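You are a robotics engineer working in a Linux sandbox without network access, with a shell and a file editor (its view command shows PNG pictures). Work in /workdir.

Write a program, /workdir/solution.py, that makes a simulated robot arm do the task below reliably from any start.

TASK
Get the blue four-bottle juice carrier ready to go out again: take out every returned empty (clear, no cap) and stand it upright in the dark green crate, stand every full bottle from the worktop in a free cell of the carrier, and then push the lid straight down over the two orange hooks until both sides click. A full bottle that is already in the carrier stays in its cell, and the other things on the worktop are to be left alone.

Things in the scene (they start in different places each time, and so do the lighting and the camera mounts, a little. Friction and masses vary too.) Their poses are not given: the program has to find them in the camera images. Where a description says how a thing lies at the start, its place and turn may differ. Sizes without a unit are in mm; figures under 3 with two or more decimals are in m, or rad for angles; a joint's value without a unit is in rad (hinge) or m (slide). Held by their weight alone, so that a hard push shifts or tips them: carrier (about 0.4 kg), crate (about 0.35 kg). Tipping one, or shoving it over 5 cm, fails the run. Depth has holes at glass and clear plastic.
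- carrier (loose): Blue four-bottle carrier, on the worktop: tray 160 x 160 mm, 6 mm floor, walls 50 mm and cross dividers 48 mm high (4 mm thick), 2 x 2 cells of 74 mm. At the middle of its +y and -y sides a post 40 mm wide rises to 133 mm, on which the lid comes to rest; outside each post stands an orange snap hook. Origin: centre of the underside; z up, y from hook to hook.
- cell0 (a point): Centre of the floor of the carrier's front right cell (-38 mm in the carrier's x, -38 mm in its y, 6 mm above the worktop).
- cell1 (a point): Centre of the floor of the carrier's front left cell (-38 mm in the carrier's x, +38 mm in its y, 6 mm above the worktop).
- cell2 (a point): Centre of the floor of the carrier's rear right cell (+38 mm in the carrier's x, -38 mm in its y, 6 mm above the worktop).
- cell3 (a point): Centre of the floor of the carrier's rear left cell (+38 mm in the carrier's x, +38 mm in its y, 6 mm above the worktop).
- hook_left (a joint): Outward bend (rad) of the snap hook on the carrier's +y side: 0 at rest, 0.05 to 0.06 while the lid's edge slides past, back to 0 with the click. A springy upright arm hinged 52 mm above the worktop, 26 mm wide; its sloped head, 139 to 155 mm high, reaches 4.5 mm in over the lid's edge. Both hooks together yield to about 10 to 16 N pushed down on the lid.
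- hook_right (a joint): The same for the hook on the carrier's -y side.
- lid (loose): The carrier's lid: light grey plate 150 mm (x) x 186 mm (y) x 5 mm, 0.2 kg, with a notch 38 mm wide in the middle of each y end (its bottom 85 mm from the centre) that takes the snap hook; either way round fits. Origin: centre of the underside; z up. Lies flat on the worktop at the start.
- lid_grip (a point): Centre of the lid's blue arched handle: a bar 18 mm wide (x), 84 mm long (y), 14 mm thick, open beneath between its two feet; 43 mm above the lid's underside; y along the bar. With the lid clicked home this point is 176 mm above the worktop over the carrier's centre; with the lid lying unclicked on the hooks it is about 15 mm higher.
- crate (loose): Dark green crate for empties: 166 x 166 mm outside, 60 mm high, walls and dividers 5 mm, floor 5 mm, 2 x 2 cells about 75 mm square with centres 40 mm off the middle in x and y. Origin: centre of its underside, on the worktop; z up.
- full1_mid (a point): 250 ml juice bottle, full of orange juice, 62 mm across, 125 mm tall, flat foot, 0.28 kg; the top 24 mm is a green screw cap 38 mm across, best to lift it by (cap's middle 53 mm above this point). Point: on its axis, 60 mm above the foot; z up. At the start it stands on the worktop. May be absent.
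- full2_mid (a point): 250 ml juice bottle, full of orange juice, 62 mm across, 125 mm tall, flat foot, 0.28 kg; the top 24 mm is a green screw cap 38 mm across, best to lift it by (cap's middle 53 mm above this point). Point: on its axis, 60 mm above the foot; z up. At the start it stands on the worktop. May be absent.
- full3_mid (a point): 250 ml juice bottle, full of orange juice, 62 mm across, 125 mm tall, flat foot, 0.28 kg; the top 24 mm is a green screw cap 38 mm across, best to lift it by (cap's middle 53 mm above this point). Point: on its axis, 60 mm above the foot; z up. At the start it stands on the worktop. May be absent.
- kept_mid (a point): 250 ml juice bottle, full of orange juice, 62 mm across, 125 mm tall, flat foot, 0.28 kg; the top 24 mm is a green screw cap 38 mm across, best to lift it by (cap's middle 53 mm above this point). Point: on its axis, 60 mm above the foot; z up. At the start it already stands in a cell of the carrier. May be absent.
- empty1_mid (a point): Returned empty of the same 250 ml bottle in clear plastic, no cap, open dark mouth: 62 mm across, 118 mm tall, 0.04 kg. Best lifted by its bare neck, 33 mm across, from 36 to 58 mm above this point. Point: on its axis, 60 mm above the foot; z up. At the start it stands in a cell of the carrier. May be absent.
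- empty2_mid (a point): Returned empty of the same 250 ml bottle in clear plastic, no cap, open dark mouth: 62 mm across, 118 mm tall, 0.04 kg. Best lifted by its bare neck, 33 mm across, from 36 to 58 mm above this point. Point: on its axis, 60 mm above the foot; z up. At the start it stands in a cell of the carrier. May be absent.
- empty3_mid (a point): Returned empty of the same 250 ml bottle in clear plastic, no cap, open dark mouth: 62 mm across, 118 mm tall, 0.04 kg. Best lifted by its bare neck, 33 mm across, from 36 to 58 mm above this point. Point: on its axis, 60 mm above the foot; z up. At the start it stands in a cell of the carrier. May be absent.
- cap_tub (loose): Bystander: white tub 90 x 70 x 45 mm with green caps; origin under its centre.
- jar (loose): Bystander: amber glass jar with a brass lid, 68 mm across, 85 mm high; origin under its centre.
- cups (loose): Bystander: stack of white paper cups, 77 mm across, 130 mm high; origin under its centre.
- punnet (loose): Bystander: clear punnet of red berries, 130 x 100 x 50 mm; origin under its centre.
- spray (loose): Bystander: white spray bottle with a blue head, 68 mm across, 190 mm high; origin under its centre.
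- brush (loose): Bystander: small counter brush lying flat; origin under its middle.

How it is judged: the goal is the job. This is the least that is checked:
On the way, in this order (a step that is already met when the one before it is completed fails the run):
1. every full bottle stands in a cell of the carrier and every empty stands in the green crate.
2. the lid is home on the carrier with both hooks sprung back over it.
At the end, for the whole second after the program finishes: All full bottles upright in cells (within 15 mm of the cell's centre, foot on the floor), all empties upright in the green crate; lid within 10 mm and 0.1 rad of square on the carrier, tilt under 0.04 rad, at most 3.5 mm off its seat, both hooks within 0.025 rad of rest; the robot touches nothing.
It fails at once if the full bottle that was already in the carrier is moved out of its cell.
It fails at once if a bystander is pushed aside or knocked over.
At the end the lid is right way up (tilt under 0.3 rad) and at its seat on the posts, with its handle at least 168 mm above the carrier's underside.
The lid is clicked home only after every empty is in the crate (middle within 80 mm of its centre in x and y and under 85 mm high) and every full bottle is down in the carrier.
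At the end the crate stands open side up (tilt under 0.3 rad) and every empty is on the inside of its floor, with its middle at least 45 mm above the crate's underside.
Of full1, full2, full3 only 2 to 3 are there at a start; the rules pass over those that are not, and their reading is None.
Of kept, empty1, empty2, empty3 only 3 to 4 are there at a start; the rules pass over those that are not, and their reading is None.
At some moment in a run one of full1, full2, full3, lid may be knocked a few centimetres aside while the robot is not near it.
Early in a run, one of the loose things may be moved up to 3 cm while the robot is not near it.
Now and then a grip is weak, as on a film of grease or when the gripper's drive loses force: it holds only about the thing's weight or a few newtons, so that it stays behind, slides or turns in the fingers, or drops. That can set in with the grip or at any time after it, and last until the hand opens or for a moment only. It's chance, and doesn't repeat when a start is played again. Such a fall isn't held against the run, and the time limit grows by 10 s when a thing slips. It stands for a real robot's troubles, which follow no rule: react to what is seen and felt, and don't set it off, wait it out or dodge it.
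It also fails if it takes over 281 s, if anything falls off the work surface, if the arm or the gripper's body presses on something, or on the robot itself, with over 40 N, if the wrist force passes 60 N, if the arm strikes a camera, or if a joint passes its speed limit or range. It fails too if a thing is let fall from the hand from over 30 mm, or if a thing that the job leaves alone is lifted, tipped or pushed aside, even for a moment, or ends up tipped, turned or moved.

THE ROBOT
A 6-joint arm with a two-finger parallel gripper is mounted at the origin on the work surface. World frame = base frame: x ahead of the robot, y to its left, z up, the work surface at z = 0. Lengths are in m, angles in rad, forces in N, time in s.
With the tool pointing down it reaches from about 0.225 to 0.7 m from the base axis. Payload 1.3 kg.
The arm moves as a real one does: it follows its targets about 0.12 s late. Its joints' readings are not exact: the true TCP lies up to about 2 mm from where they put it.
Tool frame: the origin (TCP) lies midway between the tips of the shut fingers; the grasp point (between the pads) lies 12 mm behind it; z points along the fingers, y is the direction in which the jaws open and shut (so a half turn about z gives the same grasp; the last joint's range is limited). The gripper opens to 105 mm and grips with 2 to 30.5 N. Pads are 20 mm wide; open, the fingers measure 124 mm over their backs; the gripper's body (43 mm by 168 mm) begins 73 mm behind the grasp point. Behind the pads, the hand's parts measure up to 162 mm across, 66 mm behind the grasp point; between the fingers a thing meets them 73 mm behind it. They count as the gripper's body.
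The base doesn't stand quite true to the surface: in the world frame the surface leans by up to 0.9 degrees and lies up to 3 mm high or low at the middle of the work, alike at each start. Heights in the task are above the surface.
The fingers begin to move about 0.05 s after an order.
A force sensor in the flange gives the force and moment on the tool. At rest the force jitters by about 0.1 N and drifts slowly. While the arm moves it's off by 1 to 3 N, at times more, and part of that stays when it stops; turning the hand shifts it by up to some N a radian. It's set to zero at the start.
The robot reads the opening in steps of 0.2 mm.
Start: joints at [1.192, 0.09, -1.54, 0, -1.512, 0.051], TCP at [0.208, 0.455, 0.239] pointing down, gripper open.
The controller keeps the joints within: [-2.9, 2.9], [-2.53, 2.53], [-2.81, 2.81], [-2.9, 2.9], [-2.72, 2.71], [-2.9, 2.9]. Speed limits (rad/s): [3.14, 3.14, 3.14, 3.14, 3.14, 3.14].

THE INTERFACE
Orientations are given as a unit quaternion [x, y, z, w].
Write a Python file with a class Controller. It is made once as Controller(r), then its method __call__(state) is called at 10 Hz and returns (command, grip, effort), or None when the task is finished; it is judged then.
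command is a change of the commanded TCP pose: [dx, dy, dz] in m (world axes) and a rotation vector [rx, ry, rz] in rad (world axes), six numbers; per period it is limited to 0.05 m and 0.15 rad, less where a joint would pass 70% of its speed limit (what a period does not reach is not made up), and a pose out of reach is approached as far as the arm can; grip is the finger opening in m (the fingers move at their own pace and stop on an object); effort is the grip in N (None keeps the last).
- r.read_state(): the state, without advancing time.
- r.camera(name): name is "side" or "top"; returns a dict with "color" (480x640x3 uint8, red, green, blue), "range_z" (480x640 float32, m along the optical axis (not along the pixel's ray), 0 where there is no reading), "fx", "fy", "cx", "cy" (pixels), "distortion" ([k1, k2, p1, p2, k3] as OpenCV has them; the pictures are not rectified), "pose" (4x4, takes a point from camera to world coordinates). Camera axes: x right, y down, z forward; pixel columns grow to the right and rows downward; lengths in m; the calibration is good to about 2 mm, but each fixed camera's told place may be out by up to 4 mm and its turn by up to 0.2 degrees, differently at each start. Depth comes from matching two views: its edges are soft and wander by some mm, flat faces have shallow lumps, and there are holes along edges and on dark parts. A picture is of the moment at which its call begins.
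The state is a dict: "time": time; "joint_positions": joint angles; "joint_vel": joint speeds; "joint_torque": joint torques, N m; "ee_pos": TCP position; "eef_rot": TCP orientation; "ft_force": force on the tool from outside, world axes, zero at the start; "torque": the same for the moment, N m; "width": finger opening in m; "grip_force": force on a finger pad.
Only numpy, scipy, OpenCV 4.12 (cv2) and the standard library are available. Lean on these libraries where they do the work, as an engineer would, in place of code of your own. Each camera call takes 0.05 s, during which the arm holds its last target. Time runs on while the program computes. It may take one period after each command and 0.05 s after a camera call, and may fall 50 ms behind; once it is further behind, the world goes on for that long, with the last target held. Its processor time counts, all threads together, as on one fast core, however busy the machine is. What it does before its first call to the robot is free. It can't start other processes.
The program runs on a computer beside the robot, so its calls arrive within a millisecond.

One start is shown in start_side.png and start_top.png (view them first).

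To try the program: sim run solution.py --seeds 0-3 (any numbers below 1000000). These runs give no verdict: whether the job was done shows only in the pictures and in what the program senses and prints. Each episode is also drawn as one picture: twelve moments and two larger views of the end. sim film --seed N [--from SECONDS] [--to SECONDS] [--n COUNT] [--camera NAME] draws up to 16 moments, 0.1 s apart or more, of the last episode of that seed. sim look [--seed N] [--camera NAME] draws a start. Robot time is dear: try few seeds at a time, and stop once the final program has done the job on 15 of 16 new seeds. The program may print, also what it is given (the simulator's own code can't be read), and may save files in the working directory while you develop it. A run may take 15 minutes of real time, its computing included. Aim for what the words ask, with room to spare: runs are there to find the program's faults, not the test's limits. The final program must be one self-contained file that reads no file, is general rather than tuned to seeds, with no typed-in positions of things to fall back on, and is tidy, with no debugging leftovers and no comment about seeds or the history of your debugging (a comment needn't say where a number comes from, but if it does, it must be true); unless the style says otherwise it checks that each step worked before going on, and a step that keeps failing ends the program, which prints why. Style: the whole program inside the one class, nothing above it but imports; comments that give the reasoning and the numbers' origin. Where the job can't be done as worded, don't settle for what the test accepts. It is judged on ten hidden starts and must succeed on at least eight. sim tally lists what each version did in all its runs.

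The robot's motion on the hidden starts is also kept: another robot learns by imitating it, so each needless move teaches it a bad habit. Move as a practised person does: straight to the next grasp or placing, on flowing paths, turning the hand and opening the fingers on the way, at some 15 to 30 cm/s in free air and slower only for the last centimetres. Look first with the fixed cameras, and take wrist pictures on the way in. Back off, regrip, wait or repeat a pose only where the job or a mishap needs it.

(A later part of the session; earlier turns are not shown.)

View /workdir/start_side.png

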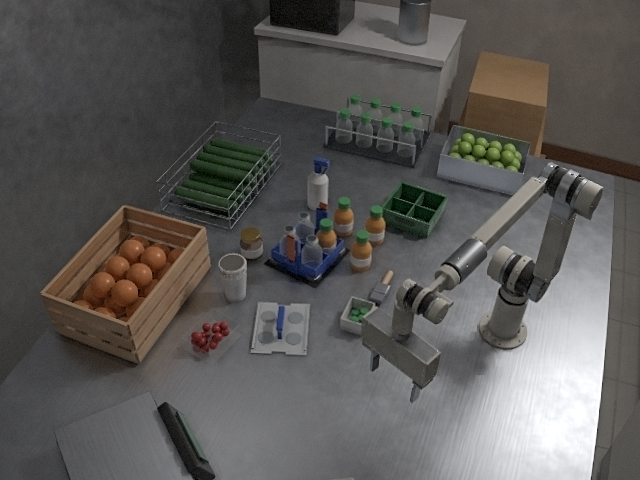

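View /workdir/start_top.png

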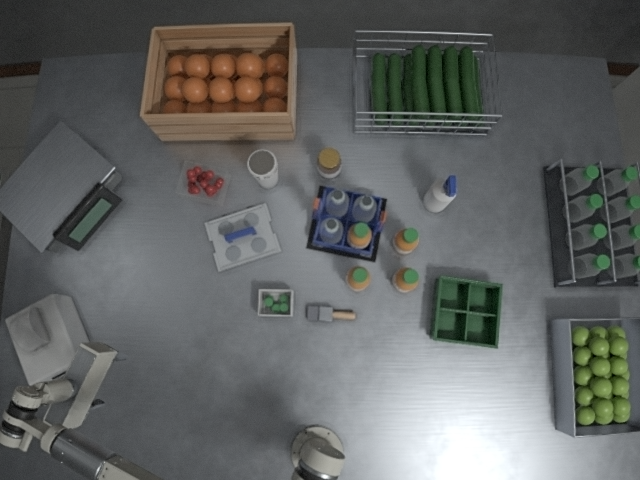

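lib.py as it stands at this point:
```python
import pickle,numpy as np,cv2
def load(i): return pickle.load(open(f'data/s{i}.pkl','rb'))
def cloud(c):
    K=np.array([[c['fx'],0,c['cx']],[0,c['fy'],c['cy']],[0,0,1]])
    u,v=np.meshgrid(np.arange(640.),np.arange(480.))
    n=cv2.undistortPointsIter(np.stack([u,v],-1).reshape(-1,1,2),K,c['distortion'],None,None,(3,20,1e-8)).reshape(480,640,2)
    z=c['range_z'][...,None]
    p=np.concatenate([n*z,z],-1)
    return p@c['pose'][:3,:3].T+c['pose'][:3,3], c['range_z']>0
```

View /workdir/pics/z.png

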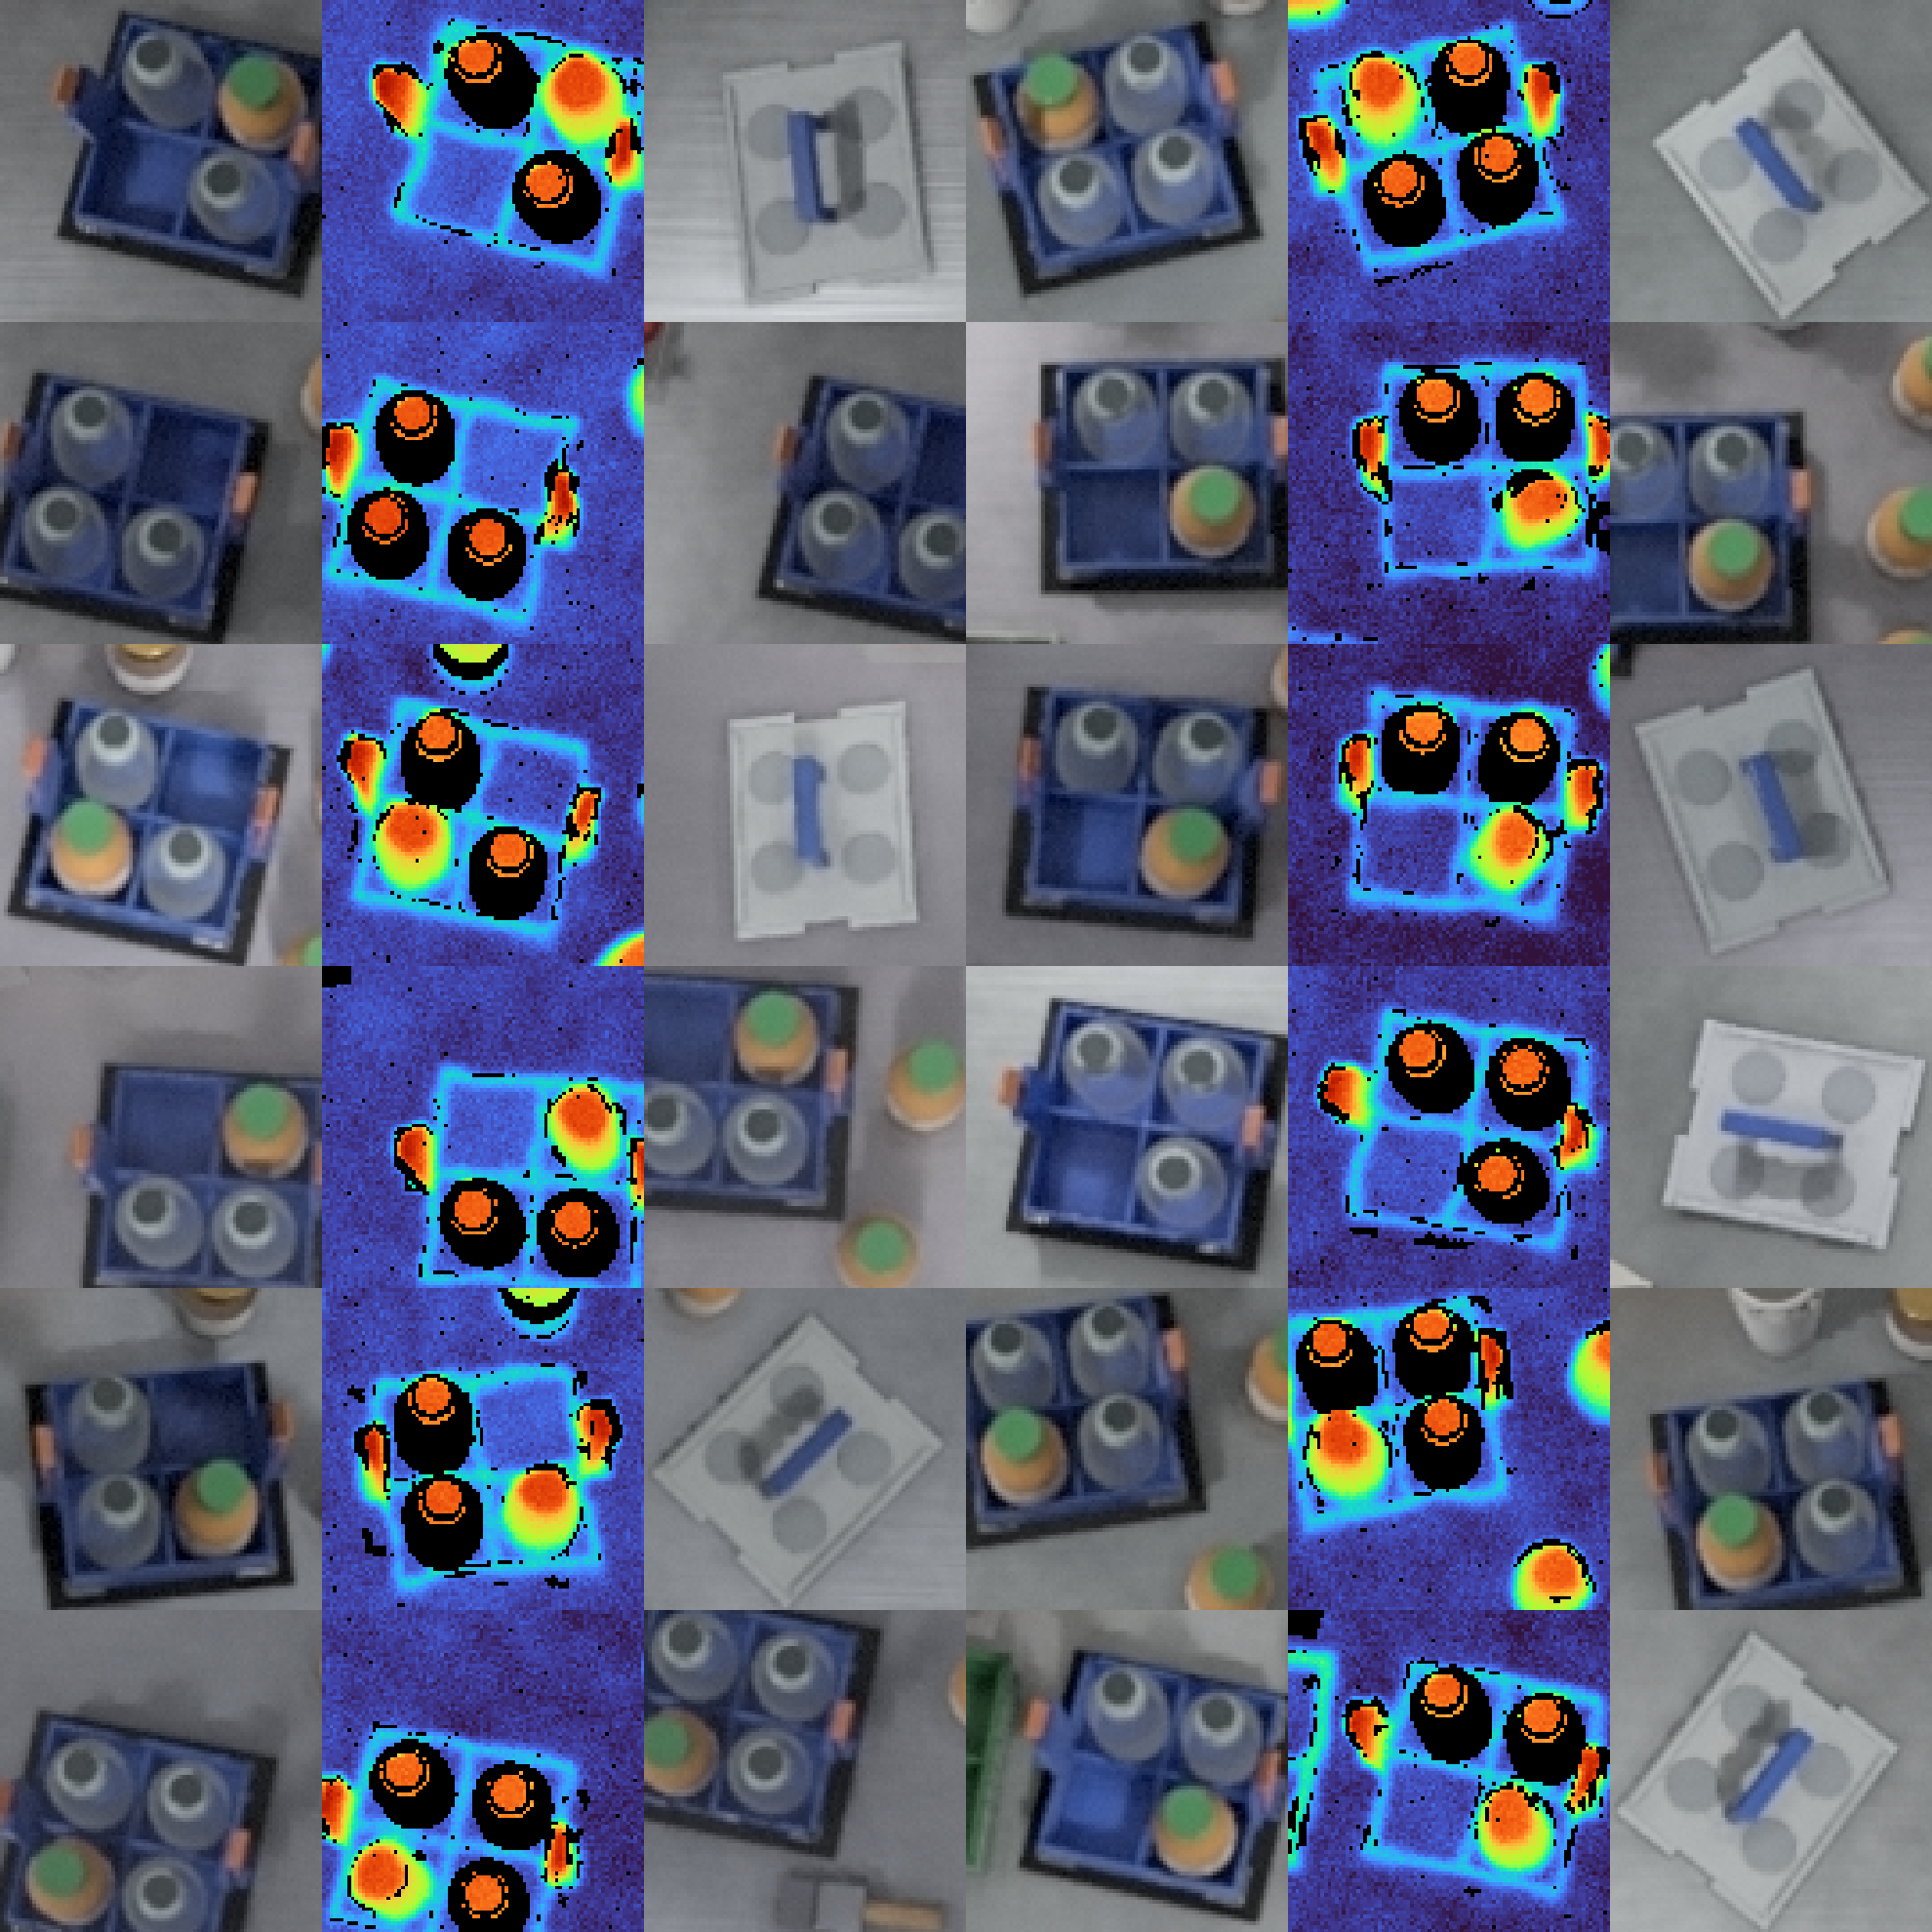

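```bash
cd /workdir; cat > per.py <<'E'
import itertools
from types import SimpleNamespace
import cv2
import numpy as np
from scipy.spatial.transform import Rotation

class P:
    REACH=0.72
    def __init__(self):
        self.rays={}; self.table=None; self.dbg=None
    @staticmethod
    def rot(yaw):
        c, s = np.cos(yaw), np.sin(yaw)
        return np.array([[c, -s], [s, c]])
    @staticmethod
    def box(hx, hy, z0, z1, y=0.0):
        return np.array(list(itertools.product((-hx, hx), (y - hy, y + hy), (z0, z1))))
    @staticmethod
    def drum(radius, *heights):
        a = np.linspace(0, 2 * np.pi, 20, endpoint=False)
        return np.vstack([np.c_[radius * np.cos(a), radius * np.sin(a), np.full(20, z)] for z in heights])
    def view(self,name,shot):
        K = np.array([[shot["fx"], 0, shot["cx"]], [0, shot["fy"], shot["cy"]], [0, 0, 1]])
        if name not in self.rays:
            grid = np.dstack(np.meshgrid(np.arange(640), np.arange(480))).astype(np.float32)
            flat = cv2.undistortPoints(grid.reshape(-1, 1, 2), K, shot["distortion"])
            self.rays[name] = np.dstack([flat.reshape(480, 640, 2), np.ones((480, 640), np.float32)])
        depth=shot['range_z']
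        pts=cv2.transform(self.rays[name]*depth[...,None],shot['pose'][:3])
        if name=='top' or self.table is None or 1:
            p=pts[::3,::3].reshape(-1,3).astype(float); p=p[(abs(p[:,2])<.025)&(p[:,0]>.15)&(np.hypot(p[:,0],p[:,1])<.75)]
            A=np.c_[p[:,:2],np.ones(len(p))];keep=np.ones(len(p),bool)
            for _ in range(6):
                co=np.linalg.lstsq(A[keep],p[keep,2],rcond=None)[0];r=p[:,2]-A@co;keep=abs(r)<2.5*r[keep].std()
            T=np.eye(4);T[:3,:3]=Rotation.from_rotvec([co[1],-co[0],0]).as_matrix();T[2,3]=co[2]
            self.table=T
        pose=np.linalg.inv(self.table)@shot['pose']
        v=SimpleNamespace(K=K,dist=shot['distortion'],pose=pose,inv=np.linalg.inv(pose),depth=depth,hole=depth==0,rays=self.rays[name])
        v.pts=cv2.transform(v.rays*depth[...,None],pose[:3]); v.z=np.where(v.hole,-1,v.pts[...,2])
        r,g,b=cv2.split(shot['color'].astype(np.float32))
        v.r,v.g,v.b=r,g,b
        v.dark=-(r+g+b)/3; v.blue=b-(r+g)/2; v.green=g-(r+b)/2; v.orange=r-b
        v.is_blue=(b>1.3*r+6)&(b>1.2*g+4); v.is_green=(g>1.25*r+4)&(g>1.12*b+4); v.is_orange=(r>1.45*b+10)&(r>1.1*g)
        v.color=shot['color']
        return v
    def project(self,v,pts):
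        c=pts@v.inv[:3,:3].T+v.inv[:3,3]
        return cv2.projectPoints(c,np.zeros(3),np.zeros(3),v.K,v.dist)[0].reshape(-1,2)
    def on_plane(self,v,rows,cols,z):
        d=v.rays[rows,cols]@v.pose[:3,:3].T
        return v.pose[:2,3]+d[...,:2]*((z-v.pose[2,3])/d[...,2:])
    def posed(self,pts,pose):
        return np.c_[pts[:,:2]@self.rot(pose[2]).T+pose[:2],pts[:,2]]
    def blobs(self,mask,least,most=10**6):
        n,lab,st,_=cv2.connectedComponentsWithStats(mask.astype(np.uint8))
        for k in np.argsort(-st[1:,4])+1:
            x,y,w,h,a=st[k]
            if least<=a<=most:
                r,c=np.nonzero(lab[y:y+h,x:x+w]==k); yield r+y,c+x
    def fit(self,v,channel,solids,pose,spans=(4,2.5,2),least=2.):
        pose=np.array(pose,float)
        for span in spans:
            hulls=[]
            for s in solids:
                uv=self.project(v,self.posed(s,pose)); i=cv2.convexHull(uv.astype(np.float32),returnPoints=False).ravel()
                d=np.roll(uv[i],-1,0)-uv[i]; L=np.linalg.norm(d,axis=1)
                hulls.append((s[i],uv[i],np.c_[d[:,1],-d[:,0]]/L[:,None],L))
            pts,nor=[],[]
            for k,(s,uv,n,L) in enumerate(hulls):
                ends=np.r_[0,np.cumsum(L)]; t=np.arange(0.5,ends[-1],1.0); e=np.searchsorted(ends,t)-1
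                f=((t-ends[e])/L[e])[:,None]; e1=(e+1)%len(s)
                at=uv[e]*(1-f)+uv[e1]*f; free=np.ones(len(t),bool)
                for j,(_,uv2,n2,_) in enumerate(hulls):
                    if j!=k: free&=(at@n2.T-(uv2*n2).sum(1)).max(1)>0.3
                pts.append((s[e]*(1-f)+s[e1]*f)[free]);nor.append(n[e][free])
            pts,nor=np.vstack(pts),np.vstack(nor)
            uv=self.project(v,self.posed(pts,pose))
            offs=np.arange(-span-1,span+1.01,.25)
            g=(uv[:,None]+offs[:,None]*nor[:,None]).astype(np.float32)
            prof=cv2.remap(channel,g,None,cv2.INTER_CUBIC)
            drop=prof[:,:-8]-prof[:,8:]; offs=offs[4:-4]
            k=drop.argmax(1);top=drop.max(1)
            w=np.clip(drop-.7*top[:,None],0,None)*(abs(offs-offs[k][:,None])<1.3)
            res=(w*offs).sum(1)/(w.sum(1)+1e-9)
            ok=(top>max(least,.25*np.percentile(top,80)))&(k>0)&(k<len(offs)-1)
            J=np.stack([((self.project(v,self.posed(pts,pose+d))-uv)*nor).sum(1)/1e-4 for d in np.eye(3)*1e-4],1)
            x=np.zeros(3);prior=np.diag([1e2,1e2,10.])
            for sc in (3,1.5,.7,.7):
                w=ok/(1+((res-J@x)/sc)**2)
                x=np.linalg.solve(J.T@(w[:,None]*J)+prior,J.T@(w*res))
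            pose+=x
        good=ok&(abs(res-J@x)<1)
        if self.dbg is not None: self.dbg.append((uv+(J@x)[:,None]*nor,uv+res[:,None]*nor,good,ok))
        self.bias=np.median((res-J@x)[ok]) if ok.any() else 0
        return pose,good.mean()
    def rect(self,v,rows,cols,z):
        (x,y),(w,h),a=cv2.minAreaRect((self.on_plane(v,rows,cols,z)*1000).astype(np.float32))
        return np.array([x/1000,y/1000,np.radians(a)+(np.pi/2 if w>h else 0)]),min(w,h)/1000,max(w,h)/1000
    def grow(self,m,n,op=cv2.MORPH_DILATE):
        return cv2.morphologyEx(m.astype(np.uint8),op,cv2.getStructuringElement(cv2.MORPH_ELLIPSE,(n,n)))>0
    def caps(self,v):
        out=[]
        for r,c in self.blobs(v.is_green&(v.z>.095)&(v.z<.145),40,600):
            xy=self.on_plane(v,r,c,.116).mean(0)
            if np.hypot(*xy)<self.REACH:
                p,q=self.fit(v,v.green,[self.drum(.019,.101,.125)],[*xy,0],(3,2))
                out.append((p[:2],q,self.bias,np.percentile(v.z[r,c],70)))
        return out
    def mouths(self,v):
        out=[]
        for r,c in self.blobs(self.grow((v.z>.100)&(v.z<.145),5,cv2.MORPH_OPEN),35,200):
            xy=self.on_plane(v,r,c,.119).mean(0)
            if np.hypot(*xy)>self.REACH: continue
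            uv=self.project(v,self.posed(self.drum(.025,.08),[*xy,0])).round().astype(int)
            if v.hole[uv[:,1],uv[:,0]].mean()<.5: continue
            p,q=self.fit(v,v.dark,[self.drum(.013,.118)],[*xy,0],(2,1.5))
            out.append((p[:2],q,self.bias,np.median(v.z[r,c]),(xy-p[:2])*1000))
        return out
    def crate(self,v):
        for r,c in self.blobs(self.grow(v.is_green&(v.z<.08),5,cv2.MORPH_CLOSE),1000):
            pose,a,b=self.rect(v,r,c,.035)
            if np.hypot(*pose[:2])<self.REACH and .14<a and b<.22:
                return self.fit(v,v.green,[self.box(.083,.083,0,.06)],pose)+(self.bias,a,b)
    def carrier(self,v):
        for r,c in self.blobs(self.grow(v.is_blue&(v.z<.06),7,cv2.MORPH_CLOSE),800):
            pose,a,b=self.rect(v,r,c,.035)
            if np.hypot(*pose[:2])<self.REACH and .14<a and b<.23:
                hooks=v.pts[v.is_orange&(v.z>.11)&(v.z<.17)][:,:2]-pose[:2]
                loc=hooks@self.rot(pose[2]);loc=abs(loc[abs(loc).max(1)<.105])
                if ((loc[:,0]>.075)&(loc[:,1]<.02)).sum()>((loc[:,1]>.075)&(loc[:,0]<.02)).sum(): pose[2]+=np.pi/2
                pose[2]=(pose[2]+np.pi/2)%np.pi-np.pi/2
                posts=[self.box(.02,.004,0,.133,y) for y in(-.08,.08)]
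                return self.fit(v,v.blue,[self.box(.08,.08,0,.05)]+posts,pose,(5,3,2))+(self.bias,a,b)
    def lid(self,v):
        for r,c in self.blobs(v.is_blue&(v.z<.07),100,700):
            pose,a,b=self.rect(v,r,c,.043)
            if np.hypot(*pose[:2])<self.REACH and a<.045 and .07<b<.115 and np.median(v.z[r,c])>.025:
                S=[self.box(.009,.042,.036,.05)]+[self.box(.009,.005,.005,.05,y) for y in(-.037,.037)]
                p,q=self.fit(v,v.blue,S,pose)
                if q>.6: return p,q,self.bias,a,b,np.percentile(v.z[r,c],70)
E
cat > v5.py <<'E'
from lib import *
from per import P
import time
np.set_printoptions(precision=4,suppress=True,linewidth=200)
ims=[]
for i in range(12):
  d=load(i);p=P();v=p.view('top',d['top0']);p.dbg=[];t=time.time()
  res=[f(v) for f in(p.carrier,p.crate,p.lid,p.caps,p.mouths)];t=time.time()-t
  dbg=p.dbg;p.dbg=None
  v1=p.view('top',d['top1']);res1=[f(v1) for f in(p.carrier,p.crate,p.lid)]
  print('seed',i,round(t,3))
  for n,a,b in zip(('carrier','crate','lid'),res,res1): print(' ',n,a and (a[0],np.array(a[1:]),((b[0]-a[0])*1000).round(1) if b else None))
  C=res[0][0]
  print('  caps',[(((a[0]-C[:2])@p.rot(C[2])*1000).round(1).tolist(),np.round(a[1:],3).tolist()) for a in res[3]])
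  print('  mouth',[(((a[0]-C[:2])@p.rot(C[2])*1000).round(1).tolist(),np.round(a[1:4],3).tolist(),a[4].round(1).tolist()) for a in res[4]])
  vs=p.view('side',d['side0']);cs=p.caps(vs)
  print('  side-top',[(((a[0]-min(res[3],key=lambda b:np.linalg.norm(b[0]-a[0]))[0])*1000).round(1).tolist(),round(a[1],2)) for a in cs])
  im=cv2.resize(v.color[...,::-1],None,fx=5,fy=5,interpolation=cv2.INTER_CUBIC)
  for m,e,g,ok in dbg:
    for a,b,gg,o in zip(m,e,g,ok):
      cv2.circle(im,tuple((a*5+2).round().astype(int)),1,(0,255,255) if gg else (0,0,255),-1)
  row=[cv2.getRectSubPix(im,(480,480),tuple(dbg[k][0].mean(0)*5)) for k in(0,1,2)]
  ims.append(np.vstack(row))
cv2.imwrite('pics/f.png',np.hstack([ims[k] for k in(0,2,7,8)]))
E
python3 v5.py
```

View /workdir/pics/f.png

```text
seed 0 0.026
  carrier (array([ 0.563 ,  0.1363, -0.2439]), array([0.7656, 0.2906, 0.1745, 0.2028]), array([-0. ,  0. , -2.2]))
  crate (array([ 0.4674, -0.4282,  0.0758]), array([0.6522, 0.5578, 0.1708, 0.1809]), array([0.4, 0.2, 7.2]))
  lid (array([0.4569, 0.4599, 1.7242]), array([ 0.6849, -0.7401,  0.0274,  0.0852,  0.0476]), array([-0. ,  0.7, 16.2]))
  caps [([58.7, -402.9], [0.804, -0.77, 0.125]), ([40.5, -38.4], [0.72, -0.852, 0.131]), ([145.8, -277.6], [0.64, -0.916, 0.124])]
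  mouth [([-34.7, -36.0], [1.0, -0.317, 0.123], [-1.9, 0.1]), ([41.6, 36.5], [1.0, -0.361, 0.123], [-1.6, -0.5])]
  side-top [([-7.0, -12.2], np.float64(0.94)), ([-6.7, -5.6], np.float64(0.84)), ([-6.5, -5.3], np.float64(0.88))]
seed 1 0.026
  carrier (array([0.6179, 0.0312, 0.2327]), array([0.7366, 0.2413, 0.1751, 0.1958]), array([ 0. ,  0.1, -2.6]))
  crate (array([ 0.4772, -0.4235,  3.1059]), array([0.8138, 0.3582, 0.1705, 0.1789]), array([-0.1,  0.1, -0.9]))
  lid (array([0.5243, 0.429 , 2.2202]), array([ 0.75  , -0.605 ,  0.021 ,  0.0901,  0.0487]), array([-1.2, -0.2, 62.4]))
  caps [([20.1, -227.4], [0.837, -0.88, 0.124]), ([39.7, 34.3], [0.816, -0.707, 0.128]), ([-291.0, -171.7], [0.92, -0.678, 0.126]), ([-202.8, -92.1], [0.939, -0.747, 0.123])]
  mouth [([-36.9, 34.7], [1.0, -0.194, 0.123], [-1.8, -0.8]), ([38.7, -36.6], [1.0, -0.393, 0.122], [-1.1, -1.3]), ([-37.3, -40.2], [1.0, -0.33, 0.124], [-1.2, -1.4])]
  side-top [([-0.1, -12.3], np.float64(0.79)), ([-1.4, -3.9], np.float64(0.79)), ([-0.1, -4.6], np.float64(0.85)), ([0.0, -4.3], np.float64(0.78))]
seed 2 0.024
  carrier (array([ 0.5813,  0.0177, -0.2118]), array([0.7388, 0.1682, 0.1737, 0.1919]), array([-0. , -0.4,  1. ]))
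  crate (array([ 0.4963, -0.3648,  2.9643]), array([ 0.9102, -0.1548,  0.172 ,  0.177 ]), array([ 0.1,  0. , -1. ]))
  lid (array([0.5208, 0.369 , 2.8503]), array([ 0.9643, -0.2934,  0.0157,  0.0848,  0.0461]), array([ 0.1,  0.2, -2.1]))
  caps [([120.0, -150.0], [0.592, -0.569, 0.124]), ([-81.0, -218.5], [0.796, -0.84, 0.123]), ([25.1, -196.8], [0.673, -0.823, 0.124])]
  mouth [([-40.7, 39.2], [1.0, -0.399, 0.127], [-0.7, -1.0]), ([-38.8, -38.1], [0.968, -0.387, 0.124], [-0.5, -1.3]), ([39.3, 37.2], [1.0, -0.434, 0.122], [-1.5, -1.7])]
  side-top [([4.7, 5.6], np.float64(0.73)), ([3.8, 5.6], np.float64(0.71)), ([6.9, 5.6], np.float64(0.66))]
seed 3 0.024
  carrier (array([0.5681, 0.0108, 0.0306]), array([0.7458, 0.515 , 0.174 , 0.186 ]), array([ 0.1, -0.1,  2.4]))
  crate (array([ 0.5255, -0.3881,  3.0043]), array([0.8984, 0.2021, 0.1731, 0.1745]), array([-0., -0.,  1.]))
  lid (array([0.478 , 0.3546, 0.057 ]), array([ 0.8667, -0.3982,  0.0141,  0.0832,  0.0486]), array([  0.2,  -0.7, -12.5]))
  caps [([-124.0, -173.7], [0.98, -0.735, 0.125]), ([108.9, -203.0], [0.694, -0.915, 0.125]), ([-13.1, -179.5], [0.857, -0.784, 0.125]), ([-37.1, -37.2], [0.979, -0.643, 0.13])]
  mouth [([36.1, -37.3], [0.967, -0.316, 0.124], [-0.9, -1.6]), ([38.5, 36.9], [0.967, -0.379, 0.124], [-1.1, -0.8])]
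  side-top [([-0.9, -5.5], np.float64(0.91)), ([-1.5, 0.6], np.float64(0.8)), ([-3.9, 2.0], np.float64(0.86)), ([-2.2, 1.9], np.float64(0.96))]
seed 4 0.023
  carrier (array([ 0.6363, -0.0137, -0.2188]), array([0.7037, 0.2521, 0.1795, 0.1933]), array([ 0.1, -0. ,  1.7]))
  crate (array([ 0.4594, -0.3168,  3.0079]), array([0.996 , 0.1085, 0.1683, 0.1687]), array([   -0.1,     0. , -1571.1]))
  lid (array([0.5883, 0.3601, 1.6457]), array([ 0.7612, -0.4815,  0.0231,  0.0833,  0.0482]), array([-0.2,  0.1,  6.1]))
  caps [([-35.3, 39.7], [0.918, -0.745, 0.13]), ([-93.0, -155.2], [0.98, -0.749, 0.124]), ([58.2, -155.5], [0.796, -0.842, 0.124])]
  mouth [([-36.1, -35.2], [1.0, -0.273, 0.123], [-1.5, -1.2]), ([39.1, 36.6], [1.0, -0.428, 0.122], [-0.4, -1.3])]
  side-top [([1.1, 1.1], np.float64(0.75)), ([1.2, 8.3], np.float64(0.83)), ([1.0, 11.6], np.float64(0.84))]
seed 5 0.026
  carrier (array([ 0.582 , -0.0754, -0.1139]), array([0.7265, 0.3807, 0.1769, 0.1946]), array([-0. ,  0.1, -1. ]))
  crate (array([0.4709, 0.4571, 2.9597]), array([0.552 , 0.8218, 0.1657, 0.1811]), array([-0.3,  0.1,  6.5]))
  lid (array([ 0.3718, -0.2636,  1.8553]), array([ 0.8095, -0.4614,  0.0246,  0.0836,  0.0472]), array([-0.2, -0.2, 12.7]))
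  caps [([-26.0, -167.1], [0.92, -0.79, 0.126]), ([-38.2, -36.8], [0.98, -0.676, 0.131]), ([116.6, -129.6], [0.898, -0.721, 0.124])]
  mouth [([36.2, 39.0], [1.0, -0.331, 0.124], [-2.1, -1.1]), ([36.8, -40.3], [1.0, -0.338, 0.124], [-1.2, 2.1])]
  side-top [([1.8, -0.9], np.float64(0.87)), ([-0.3, 6.9], np.float64(0.95)), ([0.9, 5.4], np.float64(1.0))]
seed 6 0.025
  carrier (array([ 0.5603,  0.0528, -0.0585]), array([0.8259, 0.4051, 0.1715, 0.1852]), array([ 0.1, -0.1, -1.5]))
  crate (array([0.5668, 0.3245, 3.0832]), array([0.7692, 0.0073, 0.1668, 0.169 ]), array([-0. , -0.3, -1.1]))
  lid (array([ 0.425 , -0.4198,  0.8419]), array([ 0.7538, -0.5765,  0.0178,  0.0837,  0.0467]), array([  0.1,  -0. , -10.6]))
  caps [([39.9, -37.2], [1.0, -0.648, 0.131]), ([12.0, -156.1], [0.878, -0.819, 0.124]), ([17.7, -255.3], [0.92, -0.851, 0.125]), ([-120.7, -126.4], [1.0, -0.539, 0.124])]
  mouth [([-36.0, 37.3], [1.0, -0.174, 0.124], [-2.2, -0.9]), ([-39.7, -35.8], [1.0, -0.292, 0.125], [-1.2, -0.7])]
  side-top [([0.3, -0.1], np.float64(0.88)), ([0.0, 8.5], np.float64(0.73)), ([-1.2, 9.8], np.float64(0.59)), ([-2.4, 8.0], np.float64(0.6))]
seed 7 0.025
  carrier (array([ 0.4757,  0.1088, -0.1308]), array([0.8577, 0.4317, 0.176 , 0.1996]), array([ 0. , -0. ,  1.4]))
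  crate (array([ 0.4878, -0.4283,  0.1166]), array([0.5777, 0.676 , 0.1703, 0.1744]), array([-0. , -0. , -1.5]))
  lid (array([0.3827, 0.4848, 3.0087]), array([ 0.8605, -0.2343,  0.0187,  0.0912,  0.0449]), None)
  caps [([14.2, -312.1], [0.72, -0.85, 0.125]), ([112.9, -357.2], [0.667, -0.577, 0.123]), ([184.3, -280.2], [0.56, -0.936, 0.126])]
  mouth [([38.4, -39.9], [1.0, -0.332, 0.125], [-0.5, -0.8]), ([39.0, 36.0], [0.839, -0.303, 0.125], [0.4, -0.6]), ([-39.2, -35.4], [1.0, -0.399, 0.126], [-1.1, -0.4])]
  side-top [([2.7, 4.8], np.float64(0.95)), ([3.3, 3.8], np.float64(0.86)), ([3.5, 4.5], np.float64(0.91))]
seed 8 0.023
  carrier (array([ 0.6723, -0.0193,  0.1326]), array([0.6911, 0.0545, 0.176 , 0.1914]), array([-0.1,  0. ,  3.2]))
  crate (array([0.5212, 0.2616, 3.0876]), array([0.9839, 0.3452, 0.1728, 0.1731]), array([ 0.1,  0.1, -2.4]))
  lid (array([ 0.5148, -0.2684,  0.7889]), array([ 0.8966, -0.4725,  0.0156,  0.0824,  0.0454]), array([-0.1,  0. ,  6.9]))
  caps [([-201.9, -26.3], [0.918, -0.807, 0.124]), ([-39.6, -158.6], [0.62, -0.924, 0.125]), ([-35.3, -39.9], [0.959, -0.738, 0.13])]
  mouth [([41.5, 36.3], [1.0, -0.228, 0.12], [-0.8, -1.2]), ([-36.4, 36.3], [1.0, -0.267, 0.124], [-0.8, -1.7])]
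  side-top [([-4.1, -10.0], np.float64(0.96)), ([-4.1, -4.1], np.float64(0.87)), ([-5.2, -1.0], np.float64(0.7))]
seed 9 0.026
  carrier (array([0.6578, 0.0423, 0.1454]), array([0.6763, 0.1821, 0.1729, 0.1899]), array([-0. , -0.1,  1.1]))
  crate (array([0.5226, 0.4405, 0.1678]), array([ 0.752 , -0.1784,  0.1699,  0.1772]), array([ 0. , -0. ,  0.5]))
  lid (array([ 0.5133, -0.3733,  0.9735]), array([ 0.7778, -0.4325,  0.0201,  0.0887,  0.0461]), array([  0.2,  -0. , -12.9]))
  caps [([-166.4, -101.4], [0.896, -0.753, 0.126]), ([-35.9, 38.8], [0.857, -0.72, 0.13]), ([-72.2, -249.7], [0.857, -0.762, 0.124]), ([-6.2, -180.4], [0.878, -0.781, 0.124])]
  mouth [([-36.9, -38.4], [1.0, -0.387, 0.124], [-1.0, -1.1]), ([36.6, 35.5], [1.0, -0.424, 0.124], [-1.1, -1.2]), ([36.3, -42.2], [1.0, -0.375, 0.123], [-2.1, -0.1])]
  side-top [([-2.0, -7.2], np.float64(1.0)), ([-0.7, -0.1], np.float64(0.95)), ([-1.7, -0.6], np.float64(0.93)), ([-0.3, -0.6], np.float64(0.93))]
seed 10 0.026
  carrier (array([ 0.4943,  0.0788, -0.1774]), array([0.791 , 0.5662, 0.1727, 0.19  ]), array([-0. ,  0.1, -0.6]))
  crate (array([ 0.5079, -0.3493,  0.122 ]), array([0.5943, 0.6466, 0.1696, 0.1722]), array([ 0.3, -0.4,  2.6]))
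  lid (array([0.5284, 0.3504, 3.0625]), array([ 0.8667, -0.3956,  0.019 ,  0.0849,  0.0455]), array([-0.1,  0.4,  4.7]))
  caps [([179.7, -150.8], [0.792, -0.801, 0.126]), ([-38.3, 38.0], [0.938, -0.628, 0.13]), ([60.6, -193.0], [0.938, -0.757, 0.123])]
  mouth [([-38.0, -37.7], [1.0, -0.338, 0.124], [-1.0, -0.9]), ([38.0, -40.6], [1.0, -0.386, 0.123], [-1.3, -1.4]), ([39.2, 38.8], [1.0, -0.223, 0.123], [-1.7, -1.5])]
  side-top [([-3.7, 1.9], np.float64(0.84)), ([-3.7, 10.0], np.float64(0.78)), ([-5.3, 9.8], np.float64(0.89))]
seed 11 0.027
  carrier (array([ 0.5748,  0.0659, -0.232 ]), array([0.7984, 0.5077, 0.1769, 0.2019]), array([-0.1, -0. , -0. ]))
  crate (array([0.599 , 0.2859, 2.9962]), array([ 0.9208, -0.1021,  0.1727,  0.1753]), array([-0.1,  0.1,  1.9]))
  lid (array([ 0.4247, -0.4016,  0.9198]), array([ 0.7656, -0.5458,  0.0225,  0.0874,  0.046 ]), array([  0.4,  -0.5, -17. ]))
  caps [([-123.5, -194.9], [0.979, -0.688, 0.124]), ([23.8, -273.4], [0.714, -0.879, 0.126]), ([-38.1, -35.1], [0.958, -0.63, 0.128]), ([48.9, -149.0], [0.854, -0.866, 0.125])]
  mouth [([38.6, -39.6], [1.0, -0.267, 0.124], [-1.3, -1.4]), ([41.3, 36.9], [1.0, -0.313, 0.125], [-1.7, -1.1])]
  side-top [([8.2, -7.4], np.float64(0.77)), ([7.3, 0.5], np.float64(0.8)), ([7.9, -1.6], np.float64(0.91)), ([6.6, 2.0], np.float64(0.67))]
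```

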